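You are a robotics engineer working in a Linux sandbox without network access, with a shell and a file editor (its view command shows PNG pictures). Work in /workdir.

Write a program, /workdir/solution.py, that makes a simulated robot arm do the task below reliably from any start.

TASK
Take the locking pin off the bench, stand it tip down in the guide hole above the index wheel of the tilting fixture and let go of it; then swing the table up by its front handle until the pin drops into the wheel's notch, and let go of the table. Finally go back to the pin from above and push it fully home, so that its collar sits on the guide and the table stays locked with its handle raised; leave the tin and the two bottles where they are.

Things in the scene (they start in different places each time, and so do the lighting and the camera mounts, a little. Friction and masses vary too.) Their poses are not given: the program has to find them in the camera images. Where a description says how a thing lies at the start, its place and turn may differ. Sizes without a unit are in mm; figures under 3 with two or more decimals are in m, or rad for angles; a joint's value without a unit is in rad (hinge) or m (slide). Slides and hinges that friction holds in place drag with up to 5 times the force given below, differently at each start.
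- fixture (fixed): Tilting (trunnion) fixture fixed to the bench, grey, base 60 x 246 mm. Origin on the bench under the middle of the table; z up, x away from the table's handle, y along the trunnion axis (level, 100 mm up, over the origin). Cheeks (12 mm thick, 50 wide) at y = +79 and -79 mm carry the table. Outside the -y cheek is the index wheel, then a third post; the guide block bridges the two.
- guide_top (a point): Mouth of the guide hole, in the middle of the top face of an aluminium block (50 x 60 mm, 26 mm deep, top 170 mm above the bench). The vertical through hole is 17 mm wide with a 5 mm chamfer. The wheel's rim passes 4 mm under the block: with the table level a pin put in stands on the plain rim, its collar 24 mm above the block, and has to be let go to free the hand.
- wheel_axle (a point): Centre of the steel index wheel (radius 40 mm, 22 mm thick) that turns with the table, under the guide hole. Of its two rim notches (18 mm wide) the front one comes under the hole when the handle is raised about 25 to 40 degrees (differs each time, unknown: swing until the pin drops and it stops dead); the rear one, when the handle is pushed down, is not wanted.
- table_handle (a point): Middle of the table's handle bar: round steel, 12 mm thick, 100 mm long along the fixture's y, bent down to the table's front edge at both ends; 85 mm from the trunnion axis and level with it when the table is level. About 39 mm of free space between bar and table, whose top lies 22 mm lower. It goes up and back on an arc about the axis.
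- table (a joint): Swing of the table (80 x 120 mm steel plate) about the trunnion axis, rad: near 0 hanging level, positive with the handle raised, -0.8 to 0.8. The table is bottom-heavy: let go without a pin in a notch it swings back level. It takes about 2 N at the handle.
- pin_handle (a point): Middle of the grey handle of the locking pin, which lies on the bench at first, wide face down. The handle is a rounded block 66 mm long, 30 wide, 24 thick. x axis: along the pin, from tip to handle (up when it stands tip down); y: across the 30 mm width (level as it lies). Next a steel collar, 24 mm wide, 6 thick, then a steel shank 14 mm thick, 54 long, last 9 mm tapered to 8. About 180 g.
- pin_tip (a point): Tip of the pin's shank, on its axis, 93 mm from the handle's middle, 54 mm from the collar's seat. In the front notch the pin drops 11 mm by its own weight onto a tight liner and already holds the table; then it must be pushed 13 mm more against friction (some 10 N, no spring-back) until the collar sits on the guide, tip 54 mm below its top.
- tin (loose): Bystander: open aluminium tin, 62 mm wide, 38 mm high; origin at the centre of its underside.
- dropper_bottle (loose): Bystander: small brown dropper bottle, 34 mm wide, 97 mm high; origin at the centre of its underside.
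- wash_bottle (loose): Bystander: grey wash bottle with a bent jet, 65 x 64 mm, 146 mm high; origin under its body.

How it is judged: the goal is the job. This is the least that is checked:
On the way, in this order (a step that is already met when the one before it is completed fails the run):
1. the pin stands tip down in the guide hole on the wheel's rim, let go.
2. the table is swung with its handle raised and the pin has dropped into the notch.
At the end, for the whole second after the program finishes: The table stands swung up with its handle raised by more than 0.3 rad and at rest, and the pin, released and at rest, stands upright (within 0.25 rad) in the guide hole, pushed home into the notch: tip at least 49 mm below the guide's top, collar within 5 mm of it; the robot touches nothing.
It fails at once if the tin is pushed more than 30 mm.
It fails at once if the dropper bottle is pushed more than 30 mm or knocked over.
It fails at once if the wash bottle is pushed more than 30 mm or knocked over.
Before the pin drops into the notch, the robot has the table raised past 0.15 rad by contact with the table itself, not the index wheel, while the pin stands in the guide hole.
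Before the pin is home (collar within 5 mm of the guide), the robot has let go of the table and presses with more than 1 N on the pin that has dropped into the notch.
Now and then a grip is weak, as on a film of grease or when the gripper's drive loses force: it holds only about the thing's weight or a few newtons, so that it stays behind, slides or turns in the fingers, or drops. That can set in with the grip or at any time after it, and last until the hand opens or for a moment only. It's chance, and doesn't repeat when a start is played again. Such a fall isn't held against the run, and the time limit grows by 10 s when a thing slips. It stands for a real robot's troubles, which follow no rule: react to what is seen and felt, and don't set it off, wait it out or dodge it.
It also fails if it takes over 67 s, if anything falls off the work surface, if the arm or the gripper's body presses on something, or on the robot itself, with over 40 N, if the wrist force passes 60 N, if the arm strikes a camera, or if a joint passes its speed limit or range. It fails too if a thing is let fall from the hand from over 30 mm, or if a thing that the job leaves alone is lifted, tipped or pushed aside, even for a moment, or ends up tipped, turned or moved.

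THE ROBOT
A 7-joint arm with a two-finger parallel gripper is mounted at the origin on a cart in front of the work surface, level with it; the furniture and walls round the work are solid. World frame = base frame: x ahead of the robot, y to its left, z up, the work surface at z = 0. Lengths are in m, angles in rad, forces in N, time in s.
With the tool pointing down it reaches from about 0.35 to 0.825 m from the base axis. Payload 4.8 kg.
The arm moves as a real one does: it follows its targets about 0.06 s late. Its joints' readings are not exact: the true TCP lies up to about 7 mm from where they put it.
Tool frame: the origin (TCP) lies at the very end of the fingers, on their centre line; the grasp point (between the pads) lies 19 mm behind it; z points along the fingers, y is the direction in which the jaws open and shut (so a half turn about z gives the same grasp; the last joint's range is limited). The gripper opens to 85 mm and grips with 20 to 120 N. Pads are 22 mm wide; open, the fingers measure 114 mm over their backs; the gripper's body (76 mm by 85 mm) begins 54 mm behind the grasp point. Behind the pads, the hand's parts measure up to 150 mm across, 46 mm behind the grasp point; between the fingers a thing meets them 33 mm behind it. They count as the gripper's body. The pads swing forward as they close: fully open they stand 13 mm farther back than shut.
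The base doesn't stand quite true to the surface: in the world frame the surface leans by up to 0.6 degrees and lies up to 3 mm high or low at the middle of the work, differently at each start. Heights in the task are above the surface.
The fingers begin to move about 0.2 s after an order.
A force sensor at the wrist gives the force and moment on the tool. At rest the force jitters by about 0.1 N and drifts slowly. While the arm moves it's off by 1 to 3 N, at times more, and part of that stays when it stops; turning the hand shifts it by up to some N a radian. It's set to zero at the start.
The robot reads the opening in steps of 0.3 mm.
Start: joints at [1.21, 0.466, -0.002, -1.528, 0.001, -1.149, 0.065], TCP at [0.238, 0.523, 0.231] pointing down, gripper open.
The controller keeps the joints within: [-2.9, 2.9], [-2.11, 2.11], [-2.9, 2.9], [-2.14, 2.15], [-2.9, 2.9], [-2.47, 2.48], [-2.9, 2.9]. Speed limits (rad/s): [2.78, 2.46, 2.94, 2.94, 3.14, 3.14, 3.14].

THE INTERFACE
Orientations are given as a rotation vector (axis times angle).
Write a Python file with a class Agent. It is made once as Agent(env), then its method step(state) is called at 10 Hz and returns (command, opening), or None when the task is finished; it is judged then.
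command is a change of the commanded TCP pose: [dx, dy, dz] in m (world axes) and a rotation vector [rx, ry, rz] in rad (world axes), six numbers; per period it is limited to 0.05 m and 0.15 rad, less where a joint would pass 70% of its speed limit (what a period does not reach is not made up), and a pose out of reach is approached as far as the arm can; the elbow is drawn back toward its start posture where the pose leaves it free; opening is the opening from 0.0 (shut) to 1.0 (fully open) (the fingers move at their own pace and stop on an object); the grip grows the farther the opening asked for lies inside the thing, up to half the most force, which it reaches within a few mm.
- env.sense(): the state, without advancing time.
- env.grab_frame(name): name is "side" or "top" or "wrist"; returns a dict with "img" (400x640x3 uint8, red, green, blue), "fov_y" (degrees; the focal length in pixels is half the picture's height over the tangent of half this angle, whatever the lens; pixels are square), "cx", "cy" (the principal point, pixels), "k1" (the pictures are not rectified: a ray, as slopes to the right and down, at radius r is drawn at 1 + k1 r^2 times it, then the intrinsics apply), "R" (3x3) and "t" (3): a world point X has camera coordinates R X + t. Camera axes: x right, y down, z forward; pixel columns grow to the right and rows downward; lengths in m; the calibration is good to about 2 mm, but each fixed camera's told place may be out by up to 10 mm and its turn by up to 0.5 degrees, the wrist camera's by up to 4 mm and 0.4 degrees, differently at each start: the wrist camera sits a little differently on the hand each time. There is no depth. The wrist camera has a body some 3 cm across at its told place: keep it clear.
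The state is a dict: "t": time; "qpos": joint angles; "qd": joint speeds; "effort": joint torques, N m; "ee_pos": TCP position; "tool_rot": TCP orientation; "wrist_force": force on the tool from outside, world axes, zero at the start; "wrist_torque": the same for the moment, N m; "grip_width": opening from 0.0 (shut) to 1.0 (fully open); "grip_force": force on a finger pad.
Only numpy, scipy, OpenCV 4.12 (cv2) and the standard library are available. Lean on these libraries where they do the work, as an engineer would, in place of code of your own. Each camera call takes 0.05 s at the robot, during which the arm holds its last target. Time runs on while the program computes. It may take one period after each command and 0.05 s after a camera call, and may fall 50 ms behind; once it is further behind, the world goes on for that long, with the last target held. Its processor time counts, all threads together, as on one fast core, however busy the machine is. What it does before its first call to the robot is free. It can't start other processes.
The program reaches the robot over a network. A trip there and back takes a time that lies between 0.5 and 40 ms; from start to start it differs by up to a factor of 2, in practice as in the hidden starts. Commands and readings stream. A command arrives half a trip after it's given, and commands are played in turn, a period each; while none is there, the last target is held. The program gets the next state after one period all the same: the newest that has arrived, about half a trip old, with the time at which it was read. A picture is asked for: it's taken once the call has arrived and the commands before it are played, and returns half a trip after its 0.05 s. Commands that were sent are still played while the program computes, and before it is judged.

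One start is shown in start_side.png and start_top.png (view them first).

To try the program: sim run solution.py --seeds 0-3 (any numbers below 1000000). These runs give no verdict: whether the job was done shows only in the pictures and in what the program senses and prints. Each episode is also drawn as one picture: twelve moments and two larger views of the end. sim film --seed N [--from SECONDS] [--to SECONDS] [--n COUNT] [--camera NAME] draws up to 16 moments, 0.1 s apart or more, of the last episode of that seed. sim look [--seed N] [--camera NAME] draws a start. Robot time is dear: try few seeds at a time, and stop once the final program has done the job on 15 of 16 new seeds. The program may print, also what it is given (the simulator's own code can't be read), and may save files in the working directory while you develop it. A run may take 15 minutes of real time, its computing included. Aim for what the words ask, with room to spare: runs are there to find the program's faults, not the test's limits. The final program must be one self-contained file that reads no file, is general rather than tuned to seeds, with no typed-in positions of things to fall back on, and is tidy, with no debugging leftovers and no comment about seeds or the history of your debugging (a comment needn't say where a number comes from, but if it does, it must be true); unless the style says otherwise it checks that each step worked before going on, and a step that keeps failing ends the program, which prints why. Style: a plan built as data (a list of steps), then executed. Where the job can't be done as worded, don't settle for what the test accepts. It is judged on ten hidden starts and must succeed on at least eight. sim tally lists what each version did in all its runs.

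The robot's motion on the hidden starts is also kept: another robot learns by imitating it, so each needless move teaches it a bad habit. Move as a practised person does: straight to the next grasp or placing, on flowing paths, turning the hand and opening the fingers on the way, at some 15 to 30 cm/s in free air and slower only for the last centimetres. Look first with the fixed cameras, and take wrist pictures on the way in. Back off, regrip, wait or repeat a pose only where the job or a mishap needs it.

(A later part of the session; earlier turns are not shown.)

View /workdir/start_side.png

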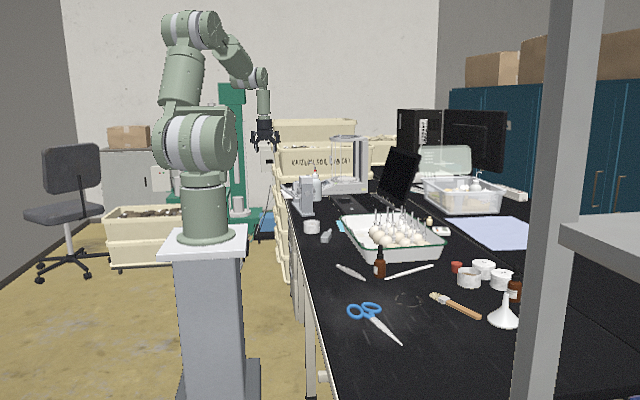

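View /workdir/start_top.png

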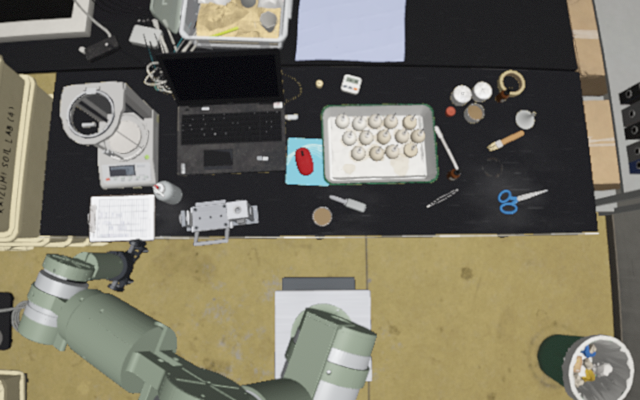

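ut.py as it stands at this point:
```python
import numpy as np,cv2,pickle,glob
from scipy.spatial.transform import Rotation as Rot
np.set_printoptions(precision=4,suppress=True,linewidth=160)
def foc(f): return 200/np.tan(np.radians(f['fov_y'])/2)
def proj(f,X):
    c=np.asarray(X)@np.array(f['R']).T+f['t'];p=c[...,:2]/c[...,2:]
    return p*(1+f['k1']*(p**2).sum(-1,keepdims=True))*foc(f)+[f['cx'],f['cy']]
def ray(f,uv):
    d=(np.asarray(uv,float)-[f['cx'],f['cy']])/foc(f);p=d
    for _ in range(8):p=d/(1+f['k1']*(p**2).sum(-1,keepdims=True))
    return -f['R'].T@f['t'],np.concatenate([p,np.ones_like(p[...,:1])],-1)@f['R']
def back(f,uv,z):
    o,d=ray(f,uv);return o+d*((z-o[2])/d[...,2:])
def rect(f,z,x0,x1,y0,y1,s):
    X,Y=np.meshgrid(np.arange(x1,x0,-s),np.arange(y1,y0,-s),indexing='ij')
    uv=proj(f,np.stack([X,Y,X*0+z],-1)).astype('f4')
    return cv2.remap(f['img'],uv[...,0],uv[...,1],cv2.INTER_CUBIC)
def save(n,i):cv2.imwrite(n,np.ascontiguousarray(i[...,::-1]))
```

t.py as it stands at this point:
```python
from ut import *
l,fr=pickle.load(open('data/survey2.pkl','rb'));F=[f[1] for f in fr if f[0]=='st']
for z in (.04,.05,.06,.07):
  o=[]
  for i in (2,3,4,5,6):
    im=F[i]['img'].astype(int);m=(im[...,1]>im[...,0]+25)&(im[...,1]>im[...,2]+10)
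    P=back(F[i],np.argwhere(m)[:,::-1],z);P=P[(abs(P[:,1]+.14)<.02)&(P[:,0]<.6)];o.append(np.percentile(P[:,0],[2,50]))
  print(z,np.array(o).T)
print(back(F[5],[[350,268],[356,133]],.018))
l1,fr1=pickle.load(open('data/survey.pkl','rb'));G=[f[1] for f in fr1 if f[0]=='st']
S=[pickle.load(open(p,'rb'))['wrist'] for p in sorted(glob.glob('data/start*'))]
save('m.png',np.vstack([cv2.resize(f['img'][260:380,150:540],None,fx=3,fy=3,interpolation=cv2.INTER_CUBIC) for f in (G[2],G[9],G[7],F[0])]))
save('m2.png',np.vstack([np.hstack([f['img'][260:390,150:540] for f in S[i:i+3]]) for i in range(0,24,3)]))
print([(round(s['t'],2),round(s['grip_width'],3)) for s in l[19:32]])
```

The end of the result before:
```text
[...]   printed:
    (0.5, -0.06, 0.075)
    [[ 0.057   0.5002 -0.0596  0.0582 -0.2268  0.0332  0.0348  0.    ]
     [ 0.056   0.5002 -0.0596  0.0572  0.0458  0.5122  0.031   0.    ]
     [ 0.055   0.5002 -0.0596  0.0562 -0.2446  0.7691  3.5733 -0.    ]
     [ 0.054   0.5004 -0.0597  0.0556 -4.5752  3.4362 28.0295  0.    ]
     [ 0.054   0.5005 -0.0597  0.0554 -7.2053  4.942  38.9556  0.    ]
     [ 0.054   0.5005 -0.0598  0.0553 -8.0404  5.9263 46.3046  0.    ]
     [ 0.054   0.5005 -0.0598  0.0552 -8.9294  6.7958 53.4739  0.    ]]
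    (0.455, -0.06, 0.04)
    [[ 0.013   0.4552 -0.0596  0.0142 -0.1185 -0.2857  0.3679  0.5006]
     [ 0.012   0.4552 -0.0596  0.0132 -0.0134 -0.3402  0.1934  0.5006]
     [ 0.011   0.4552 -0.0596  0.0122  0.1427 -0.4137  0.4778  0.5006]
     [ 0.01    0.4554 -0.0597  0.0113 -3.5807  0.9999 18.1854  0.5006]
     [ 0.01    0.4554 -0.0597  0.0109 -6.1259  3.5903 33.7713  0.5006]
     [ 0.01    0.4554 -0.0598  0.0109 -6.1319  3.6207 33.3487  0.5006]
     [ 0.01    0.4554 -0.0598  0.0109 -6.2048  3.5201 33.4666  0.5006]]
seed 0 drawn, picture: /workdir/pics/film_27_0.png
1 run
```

```bash
cd /workdir; cat > p1.py <<'E'
"""Lock the tilting fixture, handle raised, with its pin.

The job is the list PLAN at the end of the file. Things are found roughly in the top
picture, then exactly by fitting their outlines to wrist pictures taken on the way in.
Poses are 4x4 matrices; units are m, rad, N and s.
"""
from collections import namedtuple
from itertools import product

import cv2
import numpy as np
from numpy.linalg import inv, norm
from scipy.optimize import least_squares
from scipy.spatial.transform import Rotation

cv2.setNumThreads(1)

MM = 1e-3
DEG = np.pi / 180
X, Y, Z = np.eye(3)


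# ---------------------------------------------------------------- geometry

def pose(position=(0, 0, 0), rotvec=(0, 0, 0)):
    T = np.eye(4)
    T[:3, :3] = cv2.Rodrigues(np.array(rotvec, float))[0]
    T[:3, 3] = position
    return T


def turn(rotvec, about=(0, 0, 0)):
    return pose(about, rotvec) @ pose(-np.asarray(about))


def at(T, position):
    """The orientation of T at another position."""
    return pose(position - T[:3, 3]) @ T


def apply(T, points):
    return np.asarray(points) @ T[:3, :3].T + T[:3, 3]


def rotation_between(A, B):
    return Rotation.from_matrix(B[:3, :3] @ A[:3, :3].T).as_rotvec()


def heading(T):
    return np.arctan2(T[1, 0], T[0, 0])


def box(xs, ys, zs):
    """Corners of a box given in mm."""
    return np.array(list(product(xs, ys, zs))) * MM


def lathe(axis, profile, centre=(0, 0, 0)):
    """Vertices of a turned part from its (place along the axis, radius) pairs in mm."""
    angle = np.linspace(0, 2 * np.pi, 24, endpoint=False)[:, None]
    ring = np.cos(angle) * np.roll(axis, 1) + np.sin(angle) * np.roll(axis, 2)
    return (np.vstack([place * axis + radius * ring for place, radius in profile]) + centre) * MM


def rounded(corners, radius):
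    ball = lathe(X, [(radius * np.sin(a), radius * np.cos(a)) for a in np.arange(-90, 91, 30) * DEG])
    return (corners[:, None] + ball[::2]).reshape(-1, 3)


# ---------------------------------------------------------------- shapes, as lists of convex parts

PIN_TIP = -93 * MM * X
PIN_TOP = 35 * MM * X
PIN_HALF_THICKNESS = 12 * MM
PIN = [rounded(box((-28, 28), (-10, 10), (-7, 7)), 5),
       lathe(X, [(-39, 12), (-33, 12)]),
       lathe(X, [(-93, 4), (-84, 7), (-39, 7)])]

TRUNNION = 100 * MM * Z
GUIDE = np.array([0, -103, 170]) * MM
HANDLE = np.array([-85, 0, 100]) * MM
TABLE_DOTS = ([lathe(Z, [(78, 4)], (0, y, 0)) for y in (-35, 0, 35)]
              + [lathe(Z, [(78, 6), (83, 6)], (x, y, 0)) for x in (-30, 30) for y in (-48, 48)])
HANDLE_BAR = lathe(Y, [(-55, 6), (55, 6)], HANDLE / MM)
GUIDE_FACE = box((-25, 25), (-133, -73), (170,))
GUIDE_MOUTH = lathe(Z, [(0, 13.5)], GUIDE / MM)
FIXTURE = [box((-40, 45), (-62, 62), (78,)), box((-27, 27), (-140, 95), (100,)), HANDLE_BAR,
           box((-85, -40), (44, 56), (90,)), box((-85, -40), (-56, -44), (90,))]

FULL_OPENING = 85 * MM


def pad_setback(opening):
    """How far the fingertips stand behind the TCP, from the fingers' linkage."""
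    return 57.3 * MM - np.sqrt((57.5 * MM) ** 2 - (opening / 2 - 5.5 * MM) ** 2)


def hand_shape(opening):
    """Pads, fingers and their links in the tool frame."""
    y, z = opening / 2 / MM, -pad_setback(opening) / MM
    knuckle = box((-14, 14), (y + 1, y + 32), (z - 47, z - 57))
    side = [box((-11, 11), (y, y + 8), (z, z - 38)),
            np.vstack([box((-8, 8), (y + 8, y + 13), (z - 18,)), knuckle]),
            np.vstack([knuckle, box((-19, 19), (8, 68), (-100,))])]
    return side + [part * (1, -1, 1) for part in side]


def table_pose(fixture, angle):
    return fixture @ turn(angle * Y, TRUNNION)


# ---------------------------------------------------------------- vision

class View:
    """A picture with the pose and lens of its camera."""

    def __init__(self, frame):
        self.image = frame["img"].astype(np.float32)
        self.focal = len(self.image) / 2 / np.tan(frame["fov_y"] * DEG / 2)
        self.centre = np.array([frame["cx"], frame["cy"]])
        self.k1 = frame["k1"]
        self.from_world = np.vstack([np.c_[frame["R"], frame["t"]], (0, 0, 0, 1)])
        self.hidden = np.zeros(self.image.shape[:2], np.uint8)
        self.tool = None

    def project(self, points):
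        local = apply(self.from_world, points)
        slope = np.clip(local[..., :2] / np.maximum(local[..., 2:], MM), -1.3, 1.3)
        return slope * (1 + self.k1 * (slope ** 2).sum(-1, keepdims=True)) * self.focal + self.centre

    def hide(self, parts, T):
        """Mark what lies behind these parts as not to be measured."""
        for part in parts:
            hull = cv2.convexHull(self.project(apply(T, part)).astype(np.int32))
            cv2.fillConvexPoly(self.hidden, hull, 1)
            cv2.polylines(self.hidden, [hull], True, 1, 5)

    def sees(self, pixels):
        grid = pixels[None].astype(np.float32)
        return cv2.remap(self.hidden, grid, None, cv2.INTER_NEAREST, borderValue=1)[0] == 0

    def colours(self, pixels):
        return cv2.remap(self.image, pixels.astype(np.float32), None, cv2.INTER_LINEAR,
                         borderMode=cv2.BORDER_REPLICATE)

    def plan(self, low, high, height, step):
        """The picture laid on a level plane: world points and their colours."""
        xs, ys = np.mgrid[low[0]:high[0]:step, low[1]:high[1]:step]
        points = np.dstack([xs, ys, np.full_like(xs, height)])
        return points, self.colours(self.project(points))


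def greyness(colours):
    """1 on light, colourless things; 0 on the dark bench and on coloured things."""
    high, low = colours.max(-1), colours.min(-1)
    return np.clip((low - 55) / 40, 0, 1) * np.clip((low / (high + 1) - 0.62) / 0.12, 0, 1)


def darkness(colours):
    level = colours.mean(-1)
    return 1 - np.clip(level / np.percentile(level, 85), 0, 1)


def search(view, parts, feature, low, high, height, step, headings, rim):
    """Level pose at which the parts' footprint stands out most from a rim around it, and its score."""
    points, colours = view.plan(low, high, height, step)
    picture = feature(colours).astype(np.float32)
    border = round(rim / step)
    half = int(max(norm(part[:, :2], axis=1).max() for part in parts) / step) + border + 1
    disc = cv2.getStructuringElement(cv2.MORPH_ELLIPSE, (2 * border + 1,) * 2)
    best = None, -np.inf
    for angle in headings:
        inside = np.zeros((2 * half + 1,) * 2, np.float32)
        for part in parts:
            cells = apply(turn(angle * Z), part)[:, 1::-1] / step + half
            cv2.fillConvexPoly(inside, cv2.convexHull(np.round(cells).astype(np.int32)), 1)
        around = cv2.dilate(inside, disc) - inside
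        scores = cv2.filter2D(picture, -1, inside / inside.sum() - around / around.sum())
        _, score, _, (column, row) = cv2.minMaxLoc(scores)
        if score > best[1]:
            best = pose(points[row, column], angle * Z), score
    return best


def outline(view, parts, T, merge=True):
    """Visible points on the parts' silhouettes (in the parts' frame) and their outward normals in the picture."""
    pixels = [view.project(apply(T, part)).astype(np.float32) for part in parts]
    hulls = [cv2.convexHull(p, returnPoints=False)[:, 0] for p in pixels]
    all_points, all_normals = [], []
    for index, (part, hull) in enumerate(zip(parts, hulls)):
        loop = np.r_[hull, hull[0]]
        sides = np.diff(pixels[index][loop], axis=0)
        lengths = norm(sides, axis=1) + 1e-6
        starts = np.r_[0, np.cumsum(lengths)]
        count = int(np.clip(starts[-1] / 3, 12, 100))
        places = (np.arange(count) + 0.5) * starts[-1] / count
        points = np.column_stack([np.interp(places, starts, c) for c in part[loop].T])
        normals = (sides[:, ::-1] * (1, -1) / lengths[:, None])[np.searchsorted(starts, places) - 1]
        outside = view.project(apply(T, points)) + 2 * normals
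        keep = view.sees(outside)
        for other in range(len(parts)):
            if merge and other != index:
                polygon = pixels[other][hulls[other]]
                keep &= [cv2.pointPolygonTest(polygon, p, False) < 0 for p in outside.tolist()]
        all_points.append(points[keep])
        all_normals.append(normals[keep])
    return np.vstack(all_points), np.vstack(all_normals)


def edge_strength(view, pixels, normals, offsets):
    """Colour change per pixel along each normal, at the given offsets."""
    line = pixels[:, None] + offsets[:, None] * normals[:, None]
    across = 0.75 * normals[:, None]
    return norm(view.colours(line + across) - view.colours(line - across), axis=-1) / (1.5 * 3 ** 0.5)


def find_edges(view, pixels, normals, reach):
    """The best edge within reach of each pixel along its normal, and whether it is a clear one."""
    offsets = np.arange(-reach, reach + 0.25, 0.5)
    strength = cv2.GaussianBlur(edge_strength(view, pixels, normals, offsets), (5, 1), 1)
    left, middle, right = strength[:, :-2], strength[:, 1:-1], strength[:, 2:]
    peaks = (middle >= left) & (middle > right) & (middle > 3)
    best = np.argmax(peaks * np.sqrt(middle) * np.exp(-(offsets[1:-1] / reach) ** 2), axis=1)
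    a, b, c = (side[np.arange(len(best)), best] for side in (left, middle, right))
    shift = offsets[best + 1] + np.clip(0.25 * (c - a) / np.maximum(2 * b - a - c, 1e-6), -0.25, 0.25)
    return pixels + shift[:, None] * normals, peaks.any(axis=1)


def fit(view, contour, place, spread, reaches, start=None):
    """Fit a model's outline to the picture's edges.

    contour(x) gives model points and their normals, place(x, points) puts them in the world;
    x is expected within about `spread` of zero. Returns x and the share of the outline on an edge.
    """
    spread = np.asarray(spread)
    x = np.zeros(len(spread)) if start is None else np.asarray(start, float)
    for reach in reaches:
        points, normals = contour(x)
        if len(points) < 12:
            return x, 0.0
        edges, clear = find_edges(view, view.project(place(x, points)), normals, reach)

        def misses(v):
            return ((view.project(place(v, points)) - edges) * normals).sum(1)[clear]

        x = least_squares(lambda v: np.r_[misses(v), np.tile(0.5 * v / spread, 8)], x, x_scale=spread,
                          loss="cauchy", f_scale=reach / 5, max_nfev=6).x
    return x, np.sum(np.abs(misses(x)) < 1.2) / len(points)


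def fit_rigid(view, parts, pose_of, spread, reaches, start=None):
    x, support = fit(view, lambda v: outline(view, parts, pose_of(v)),
                     lambda v, points: apply(pose_of(v), points), spread, reaches, start)
    return pose_of(x), support


def level_shift(T, x):
    """T moved by x[:3] and turned by x[3] about the vertical through its origin."""
    return pose(x[:3]) @ turn(x[3] * Z, T[:3, 3])


def calibrate_mount(view, opening):
    """Correction of the wrist camera's frame that puts the pads' light side faces where they are seen."""
    inner, outer = opening / 2 + 1.6 * MM, opening / 2 + 7.4 * MM
    tip, root = -pad_setback(opening), -pad_setback(opening) - 37.5 * MM
    x = 11 * MM
    middle = np.array([x, (inner + outer) / 2, (tip + root) / 2])
    sides = [((x, inner, tip - 3 * MM), (x, inner, root + 2 * MM), 14, -1),
             ((x, outer, tip - 18 * MM), (x, outer, root + 2 * MM), 14, -1),
             ((x, inner + MM, tip), (x, outer - MM, tip), 8, 0),
             ((x, inner + MM, root), (x, outer - 2 * MM, root), 8, 1),
             ((x - 4.5 * MM, inner + MM, root), (x - 4.5 * MM, inner + 2.5 * MM, root), 8, -1)]
    points, normals, signs = [], [], []
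    for mirror, (a, b, count, brighter_outside) in product(((1, 1, 1), (1, -1, 1)), sides):
        line = apply(view.tool, np.linspace(a, b, count) * mirror)
        first, last, centre = view.project([line[0], line[-1], apply(view.tool, middle * mirror)])
        normal = (last - first)[::-1] * (1, -1) / norm(last - first)
        points += list(line)
        normals += [normal * np.sign(normal @ (first - centre))] * count
        signs += [brighter_outside] * count
    points, normals = np.array(points), np.array(normals)

    def correction(v):
        return pose(v[:3], v[3:])

    shifts = np.mgrid[-6:6.1:0.75, -6:6.1:0.75, -4.5:5:1.5].reshape(3, -1).T * MM
    pixels = view.project(points[::2] + (shifts @ view.from_world[:3, :3])[:, None])
    rise = (view.colours(pixels + 1.5 * normals[::2]) - view.colours(pixels - 1.5 * normals[::2]))[..., 1]
    start = np.r_[shifts[np.argmax(np.tanh(rise / 60) @ signs[::2])], 0, 0, 0]
    to_world = inv(view.from_world)
    v, support = fit(view, lambda v: (points, normals),
                     lambda v, p: apply(to_world @ correction(v) @ view.from_world, p),
                     [4 * MM] * 3 + [0.1 * DEG] * 3, (4, 3), start)
    return correction(v), support


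WORK_AREA = (0.28, -0.6), (0.7, 0.6)


def spot_pin(view):
    return search(view, PIN, greyness, *WORK_AREA, PIN_HALF_THICKNESS, 3 * MM, np.arange(0, 360, 6) * DEG, 9 * MM)


def spot_fixture(view):
    T, score = search(view, FIXTURE, greyness, *WORK_AREA, 90 * MM, 4 * MM, np.arange(-60, 61, 3) * DEG, 16 * MM)
    return pose(-90 * MM * Z) @ T, score


def measure_lying_pin(view, guess, rough):
    if rough:
        middle = guess[:3, 3]
        guess, _ = search(view, PIN, greyness, middle - 0.115, middle + 0.115, middle[2], 2 * MM,
                          heading(guess) + np.arange(-12, 13, 3) * DEG, 6 * MM)
    return fit_rigid(view, PIN, lambda x: level_shift(guess, x), [5 * MM] * 3 + [4 * DEG], (8, 4, 3))


def measure_fixture(view, guess, angle, spread, reaches):
    """Fixture pose and table angle from the table's dots, its handle bar and the guide's top."""
    def contour(x):
        fixture = level_shift(guess, x)
        moving = outline(view, TABLE_DOTS + [HANDLE_BAR], table_pose(fixture, angle + x[4]), merge=False)
        fixed = outline(view, [GUIDE_FACE, GUIDE_MOUTH], fixture, merge=False)
        return [np.vstack(pair) for pair in zip(moving, fixed)]

    def place(x, points):
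        fixture = level_shift(guess, x)
        on_guide = points[:, 2:] > GUIDE[2] - MM
        return np.where(on_guide, apply(fixture, points), apply(table_pose(fixture, angle + x[4]), points))

    x, support = fit(view, contour, place, spread, reaches)
    return level_shift(guess, x), angle + x[4], support


def match_table_dots(view, guess):
    middle = guess[:3, 3]
    T, score = search(view, TABLE_DOTS, darkness, middle - 0.085, middle + 0.085, middle[2] + 80 * MM, 1.25 * MM,
                      heading(guess) + np.arange(-10, 11, 2) * DEG, 3 * MM)
    return pose(-80 * MM * Z) @ T, score
E
cat > t1.py <<'E'
from p1 import *
import pickle,glob,time
from ut import save
def draw(v,items,crop=None,k=2):
    im=cv2.resize(v.image.astype('u1'),None,fx=k,fy=k,interpolation=cv2.INTER_CUBIC)
    for parts,T,m in items:
        p,n=outline(v,parts,T,m)
        for u in v.project(apply(T,p)):cv2.circle(im,tuple(np.round((u+.5)*k-.5).astype(int).tolist()),1,(255,0,0),-1)
    return im
def mount(d):
    v=View(d['wrist']);v.tool=pose(d['st']['ee_pos'],d['st']['tool_rot']);return calibrate_mount(v,.085)+(v.from_world@v.tool,)
if __name__=='__main__':
  D=[pickle.load(open(p,'rb')) for p in sorted(glob.glob('data/start*'))];C=[]
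  for d in D:
    t=time.process_time();c,s,_=mount(d);t1=time.process_time();v=View(d['top']);p,ps=spot_pin(v);f,fs=spot_fixture(v)
    C.append(np.r_[c[:3,3]/MM,rotation_between(np.eye(4),c)/DEG]);print(C[-1].round(1),round(s,2),'|',p[:2,3],round(heading(p)/DEG+90),round(ps,2),'|',f[:2,3],round(heading(f)/DEG),round(fs,2),round(t1-t,3),round(time.process_time()-t1,3))
  print(np.mean(C,0),np.std(C,0),(np.max(C,0)+np.min(C,0))/2)
  ims=[]
  for n,d,fi,pi in(('survey',D[0],[1,2,3,4,5,6,7,11,13,15],[18,19]),('survey2',D[1],[1,2,3],[5,7,8,9,10,11,12,13])):
    l,fr=pickle.load(open(f'data/{n}.pkl','rb'));c,s,M=mount(d);top=View(d['top'])
    def view(i):
        v=View(fr[i][1]);v.tool=inv(v.from_world)@M;v.from_world=c@v.from_world;v.hide(hand_shape(fr[i][2]['grip_width']*.085),v.tool);return v
    f0=spot_fixture(top)[0];f1,s=match_table_dots(view(fi[1]),f0);print(f0[:3,3],f1[:3,3],s)
    for i in fi:
        v=view(i);t=time.process_time();f,a,s=measure_fixture(v,f1,0,[.005]*3+[.05,.03],(8,4,3));print(i,f[:3,3],apply(f,GUIDE),round(heading(f)/DEG,2),round(a,3),round(s,2),round(time.process_time()-t,3))
        if i==(5 if n=='survey' else 2):ims.append(draw(v,[(TABLE_DOTS+[HANDLE_BAR],table_pose(f,a),0),([GUIDE_FACE,GUIDE_MOUTH],f,0)])[:,350:1050])
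    p0=spot_pin(top)[0];print(p0[:3,3])
    for i in pi:
        v=view(i);t=time.process_time();p,s=measure_lying_pin(v,p0,1);print(i,p[:3,3],round(heading(p)/DEG+90,2),round(s,2),round(time.process_time()-t,3),calibrate_mount(v,fr[i][2]['grip_width']*.085)[0][:3,3]/MM)
        if i==(19 if n=='survey' else 11):
            v.image[...,2]+=v.hidden*30;ims.append(draw(v,[(PIN,p,1)])[:,350:1050])
  save('m.png',np.vstack([np.hstack(ims[:2]),np.hstack(ims[2:])]))
E
OMP_NUM_THREADS=1 python3 t1.py
```

View /workdir/m.png

```text
[-2.1  2.3  1.5  0.  -0.  -0.1] 0.63 | [ 0.409 -0.225] -30 0.87 | [0.464 0.272] 12 0.72 0.029 0.27
[ 2.   3.   1.1 -0.  -0.  -0.1] 0.67 | [ 0.463 -0.195] -12 0.84 | [0.4   0.308] 0 0.67 0.021 0.27
[ 0.8  0.9 -0.   0.  -0.  -0.1] 0.66 | [ 0.403 -0.183] -18 0.88 | [0.452 0.296] 3 0.73 0.017 0.279
[ 1.5 -2.5  2.7  0.   0.   0.1] 0.64 | [ 0.391 -0.315] -42 0.84 | [0.484 0.296] -3 0.68 0.018 0.285
[1.1 3.4 3.  0.  0.  0.1] 0.65 | [ 0.418 -0.231] -30 0.83 | [0.46  0.256] -6 0.71 0.016 0.278
[ 0.6 -1.   4.5  0.  -0.  -0.2] 0.72 | [ 0.397 -0.252] -6 0.88 | [0.448 0.24 ] -6 0.75 0.017 0.277
[ 1.8  1.5 -1.   0.  -0.  -0.1] 0.67 | [ 0.436 -0.258] -18 0.79 | [0.456 0.26 ] 0 0.72 0.015 0.279
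[-0.6  0.9  0.7  0.  -0.  -0.1] 0.71 | [ 0.424 -0.21 ] 6 0.86 | [0.48  0.308] 0 0.68 0.016 0.272
[-0.8  1.8  1.1  0.   0.   0.2] 0.63 | [ 0.385 -0.279] -30 0.78 | [0.464 0.336] 6 0.69 0.016 0.272
[ 2.2  1.   0.7  0.  -0.  -0. ] 0.62 | [ 0.445 -0.078] -30 0.88 | [0.464 0.276] 6 0.72 0.016 0.275
[-1.9  2.4  4.2  0.  -0.  -0.1] 0.65 | [ 0.397 -0.216] -18 0.84 | [0.456 0.28 ] 0 0.7 0.016 0.281
[ 0.3  0.1 -1.   0.  -0.  -0. ] 0.65 | [ 0.427 -0.249] 0 0.83 | [0.448 0.3  ] -3 0.7 0.018 0.286
[1.6 3.3 3.7 0.  0.  0.1] 0.76 | [ 0.391 -0.243] 0 0.81 | [0.404 0.324] -6 0.67 0.017 0.282
[ 2.5  1.3 -0.   0.   0.   0. ] 0.64 | [ 0.427 -0.24 ] -18 0.82 | [0.48  0.284] 0 0.7 0.017 0.285
[ 1.6  2.5  1.6  0.  -0.  -0. ] 0.63 | [ 0.457 -0.243] -12 0.85 | [0.468 0.284] 9 0.69 0.017 0.289
[-0.2  3.2  0.3  0.   0.   0. ] 0.6 | [ 0.412 -0.129] -12 0.84 | [0.472 0.32 ] 0 0.68 0.017 0.283
[-3.   0.6 -0.8  0.  -0.  -0. ] 0.62 | [ 0.469 -0.243] 0 0.64 | [0.404 0.28 ] -6 0.63 0.016 0.294
[-0.1 -0.9 -1.5  0.   0.   0.2] 0.62 | [ 0.403 -0.294] -12 0.82 | [0.468 0.276] 0 0.73 0.019 0.301
[ 1.1  3.6 -0.3  0.   0.   0. ] 0.63 | [ 0.472 -0.21 ] 0 0.83 | [0.46  0.304] -6 0.71 0.016 0.298
[-1.5  1.8  2.   0.   0.   0.1] 0.61 | [ 0.418 -0.189] -24 0.85 | [0.436 0.32 ] -6 0.66 0.019 0.308
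[ 0.6 -0.3  0.3  0.   0.   0. ] 0.62 | [ 0.433 -0.186] 0 0.81 | [0.428 0.308] -6 0.61 0.018 0.293
[ 0.8  0.8  0.2  0.  -0.  -0.1] 0.68 | [ 0.421 -0.249] 0 0.83 | [0.408 0.328] 3 0.73 0.017 0.288
[ 1.1  1.7  3.3  0.  -0.  -0.1] 0.62 | [ 0.4   -0.282] -30 0.81 | [0.392 0.352] 6 0.66 0.016 0.286
[ 0.9  2.3 -1.4  0.   0.   0.1] 0.76 | [ 0.46  -0.201] 0 0.83 | [0.44  0.252] -6 0.73 0.017 0.288
[ 0.4299  1.4051  1.0314  0.0057 -0.0008  0.0006] [1.4171 1.5219 1.7245 0.0046 0.0202 0.096 ] [-0.2725  0.5545  1.5103  0.0088 -0.0013  0.0157]
[0.464 0.272 0.   ] [0.4665 0.2657 0.    ] 0.3443733751773834
1 [0. 0. 0.] [ 0.    -0.103  0.17 ] 0.0 0.0 0.0 0.001
2 [0. 0. 0.] [ 0.    -0.103  0.17 ] 0.0 0.0 0.0 0.001
3 [0. 0. 0.] [ 0.    -0.103  0.17 ] 0.0 0.0 0.0 0.001
4 [0. 0. 0.] [ 0.    -0.103  0.17 ] 0.0 0.0 0.0 0.001
5 [0. 0. 0.] [ 0.    -0.103  0.17 ] 0.0 0.0 0.0 0.001
6 [0. 0. 0.] [ 0.    -0.103  0.17 ] 0.0 0.0 0.0 0.001
7 [0. 0. 0.] [ 0.    -0.103  0.17 ] 0.0 0.0 0.0 0.001
11 [0. 0. 0.] [ 0.    -0.103  0.17 ] 0.0 0.0 0.0 0.001
13 [0. 0. 0.] [ 0.    -0.103  0.17 ] 0.0 0.0 0.0 0.001
15 [0. 0. 0.] [ 0.    -0.103  0.17 ] 0.0 0.0 0.0 0.001
[ 0.409 -0.225  0.012]
18 [0. 0. 0.] 90.0 0.0 0.016 [0.0187 0.2179 0.9341]
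19 [0. 0. 0.] 90.0 0.0 0.016 [0.0199 0.2157 0.9232]
[0.4   0.308 0.   ] [0.3862 0.303  0.    ] 0.48184970021247864
1 [0. 0. 0.] [ 0.    -0.103  0.17 ] 0.0 0.0 0.0 0.001
2 [0. 0. 0.] [ 0.    -0.103  0.17 ] 0.0 0.0 0.0 0.001
3 [0. 0. 0.] [ 0.    -0.103  0.17 ] 0.0 0.0 0.0 0.001
[ 0.463 -0.195  0.012]
5 [0. 0. 0.] 90.0 0.0 0.015 [0.0039 0.2388 1.0327]
7 [0. 0. 0.] 90.0 0.0 0.015 [0.0085 0.2488 1.0911]
8 [0. 0. 0.] 90.0 0.0 0.015 [0.0027 0.2328 1.0012]
9 [0. 0. 0.] 90.0 0.0 0.015 [0.0072 0.2137 0.9212]
10 [0. 0. 0.] 90.0 0.0 0.015 [0.0001 0.2258 0.9901]
11 [0. 0. 0.] 90.0 0.0 0.015 [0.0067 0.2116 0.923 ]
12 [0. 0. 0.] 90.0 0.0 0.015 [-0.0048  0.1248  1.1009]
13 [0. 0. 0.] 90.0 0.0 0.015 [0.0039 0.1758 0.9356]
```

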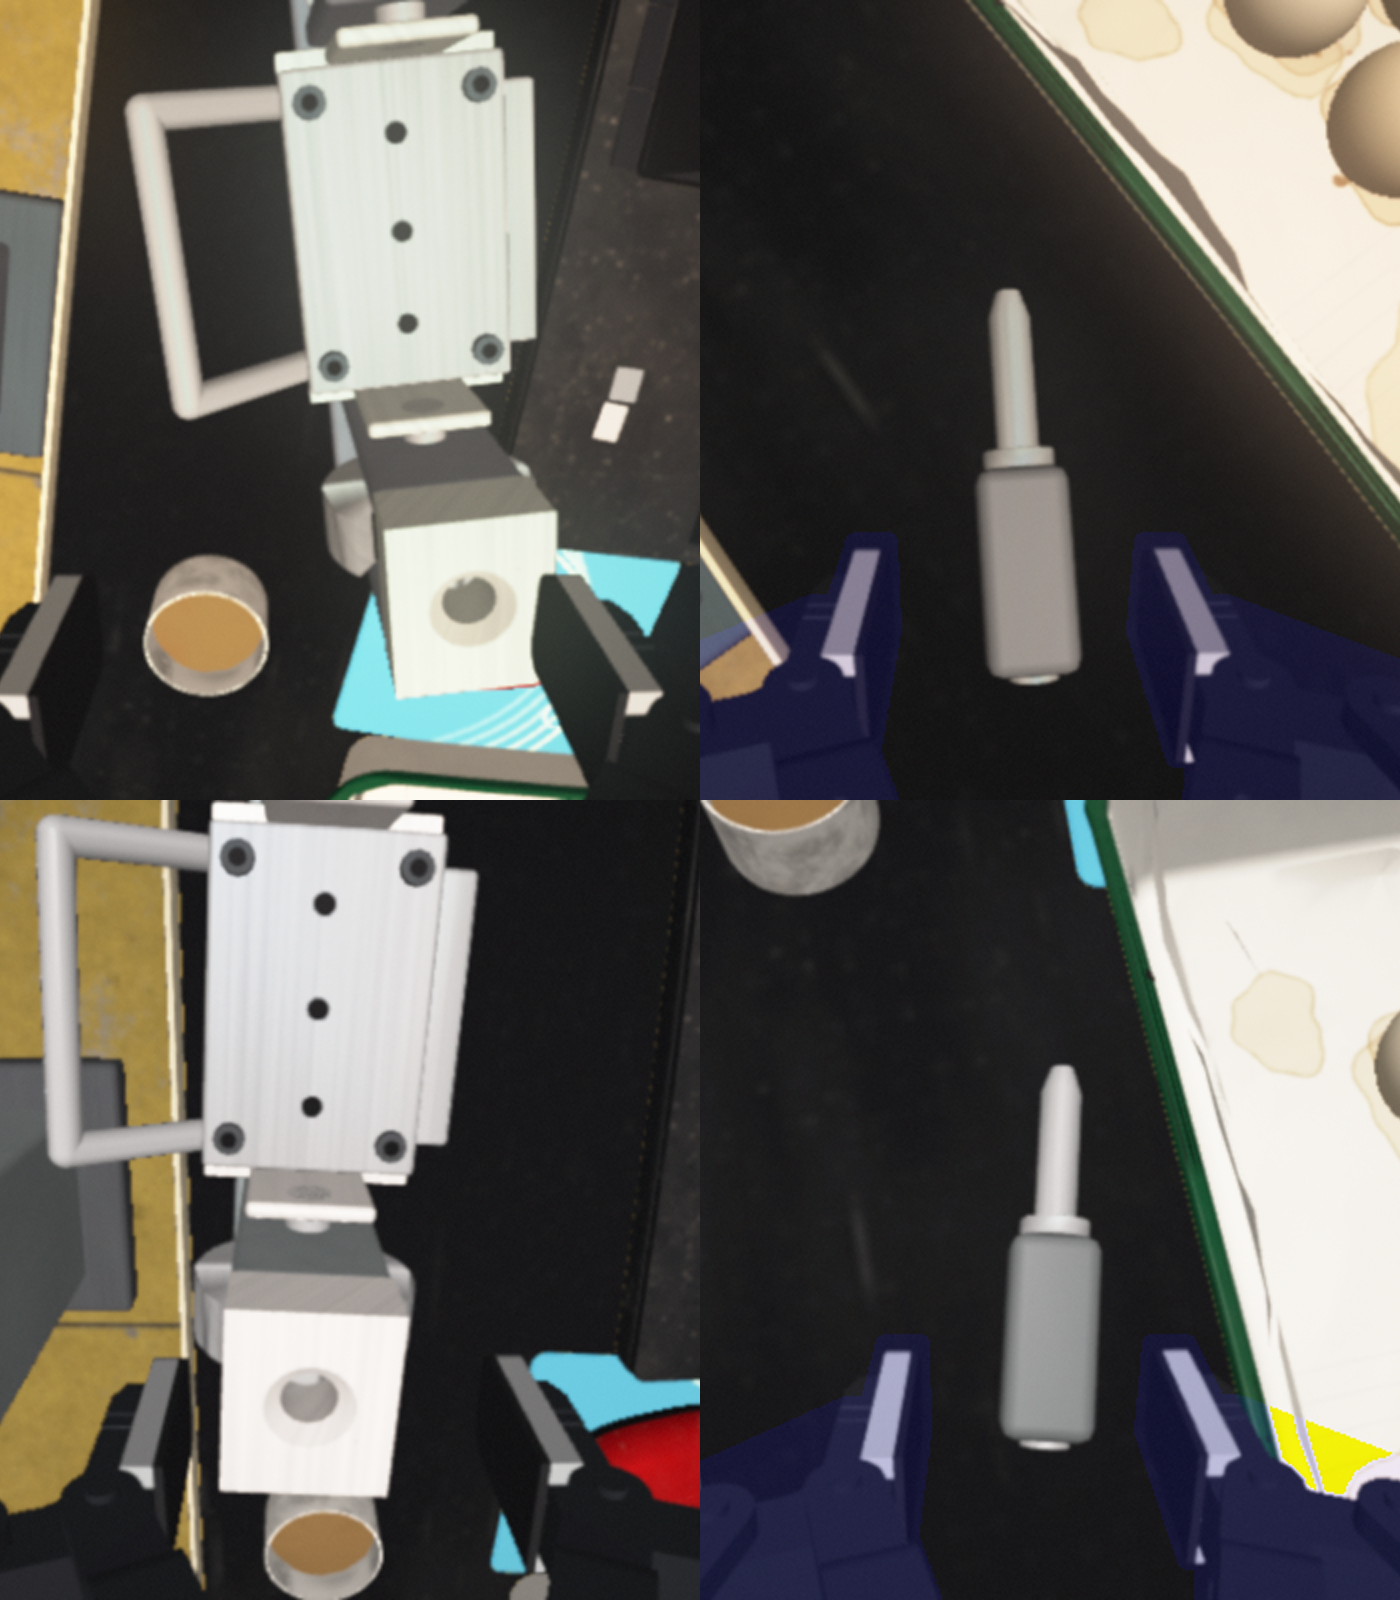

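```bash
cd /workdir; sed -i 's/return pose(x\[:3\]) @ turn(x\[3\] \* Z, T\[:3, 3\])$/& @ T/' p1.py; cat > t2.py <<'E'
from t1 import *
import p1
D=[pickle.load(open(p,'rb')) for p in sorted(glob.glob('data/start*'))]
# mean picture of the pad's side plane with the mean correction taken out
cs=[mount(d) for d in D];m=np.mean([c[0][:3,3] for c in cs],0);acc=0
for d,c in zip(D,cs):
    v=View(d['wrist']);T=pose(d['st']['ee_pos'],d['st']['tool_rot']);v.from_world=pose(-m)@c[0]@v.from_world
    z,y=np.mgrid[0:-70:-.1,35:60:.1];o=[]
    for s in(1,-1):o.append(v.colours(v.project(apply(T,np.dstack([y*0+11,s*y,z])*MM))))
    acc=acc+np.hstack(o)/24
g=acc[...,2]
for k in (0,250):
  for r in (350,450):
    d=np.gradient(g[r,k:k+250]);print('y',35+d.argmax()/10,35+d[:200].argmin()/10)
  d=np.gradient(acc[:,k+105,0]);print('z',[(i/10,round(d[i],1)) for i in range(20,680) if abs(d[i])==abs(d[i-20:i+20]).max() and abs(d[i])>.4])
print(pad_setback(.085))
E
python3 t2.py; OMP_NUM_THREADS=1 python3 t1.py | tail -27
```

View /workdir/m.png

```text
y 43.9 48.9
y 43.8 48.9
z [(7.8, np.float32(-0.6)), (19.3, np.float32(-2.0)), (52.4, np.float32(12.1)), (55.9, np.float32(-22.0))]
y 43.4 48.5
y 43.4 48.5
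z [(19.0, np.float32(-4.9)), (52.5, np.float32(11.6)), (55.1, np.float32(-20.0))]
0.013285797746636373
[0.464 0.272 0.   ] [0.4665 0.2657 0.    ] 0.3443733751773834
1 [ 0.4678  0.2628 -0.0041] [0.4967 0.164  0.1659] 16.34 -0.002 0.88 0.016
2 [ 0.4673  0.2632 -0.0037] [0.4962 0.1643 0.1663] 16.3 -0.003 0.87 0.015
3 [ 0.4668  0.2633 -0.004 ] [0.4957 0.1645 0.166 ] 16.29 -0.003 0.88 0.016
4 [ 0.4677  0.2643 -0.0034] [0.497  0.1656 0.1666] 16.57 0.055 0.89 0.018
5 [ 0.467   0.2646 -0.0033] [0.4966 0.166  0.1667] 16.66 0.048 0.92 0.017
6 [ 0.4668  0.2649 -0.0029] [0.4963 0.1662 0.1671] 16.65 0.043 0.94 0.015
7 [ 0.4663  0.265  -0.0029] [0.496  0.1664 0.1671] 16.76 0.045 0.96 0.015
11 [ 0.4679  0.2631 -0.0037] [0.4968 0.1643 0.1663] 16.3 0.053 0.78 0.018
13 [ 0.4689  0.264  -0.0038] [0.4981 0.1653 0.1662] 16.5 0.061 0.85 0.017
15 [ 0.4697  0.2622 -0.0017] [0.4991 0.1635 0.1683] 16.6 0.017 0.89 0.019
[ 0.409 -0.225  0.012]
18 [ 0.4136 -0.2389  0.0076] -29.66 0.63 0.026 [0.0187 0.2179 0.9341]
19 [ 0.413  -0.2349  0.0081] -31.72 0.97 0.026 [0.0199 0.2157 0.9232]
[0.4   0.308 0.   ] [0.3862 0.303  0.    ] 0.48184970021247864
1 [0.388  0.3025 0.0017] [0.3839 0.1996 0.1717] -2.24 0.04 0.8 0.019
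2 [0.3876 0.3027 0.0018] [0.3836 0.1998 0.1718] -2.22 0.033 0.85 0.018
3 [0.3871 0.3033 0.0025] [0.3832 0.2004 0.1725] -2.2 0.033 0.93 0.018
[ 0.463 -0.195  0.012]
5 [ 0.4546 -0.1901  0.0087] -13.98 0.91 0.024 [0.0039 0.2388 1.0327]
7 [ 0.4534 -0.1904  0.009 ] -13.79 0.84 0.025 [0.0085 0.2488 1.0911]
8 [ 0.4549 -0.1895  0.0098] -13.92 0.99 0.026 [0.0027 0.2328 1.0012]
9 [ 0.4561 -0.1885  0.0111] -14.41 0.97 0.027 [0.0072 0.2137 0.9212]
10 [ 0.456  -0.1884  0.0109] -14.24 0.98 0.026 [0.0001 0.2258 0.9901]
11 [ 0.456  -0.1887  0.0099] -13.89 0.97 0.026 [0.0067 0.2116 0.923 ]
12 [ 0.4621 -0.1883 -0.0004] -11.99 0.66 0.026 [-0.0048  0.1248  1.1009]
13 [ 0.4574 -0.189   0.0129] -14.48 0.98 0.025 [0.0039 0.1758 0.9356]
```

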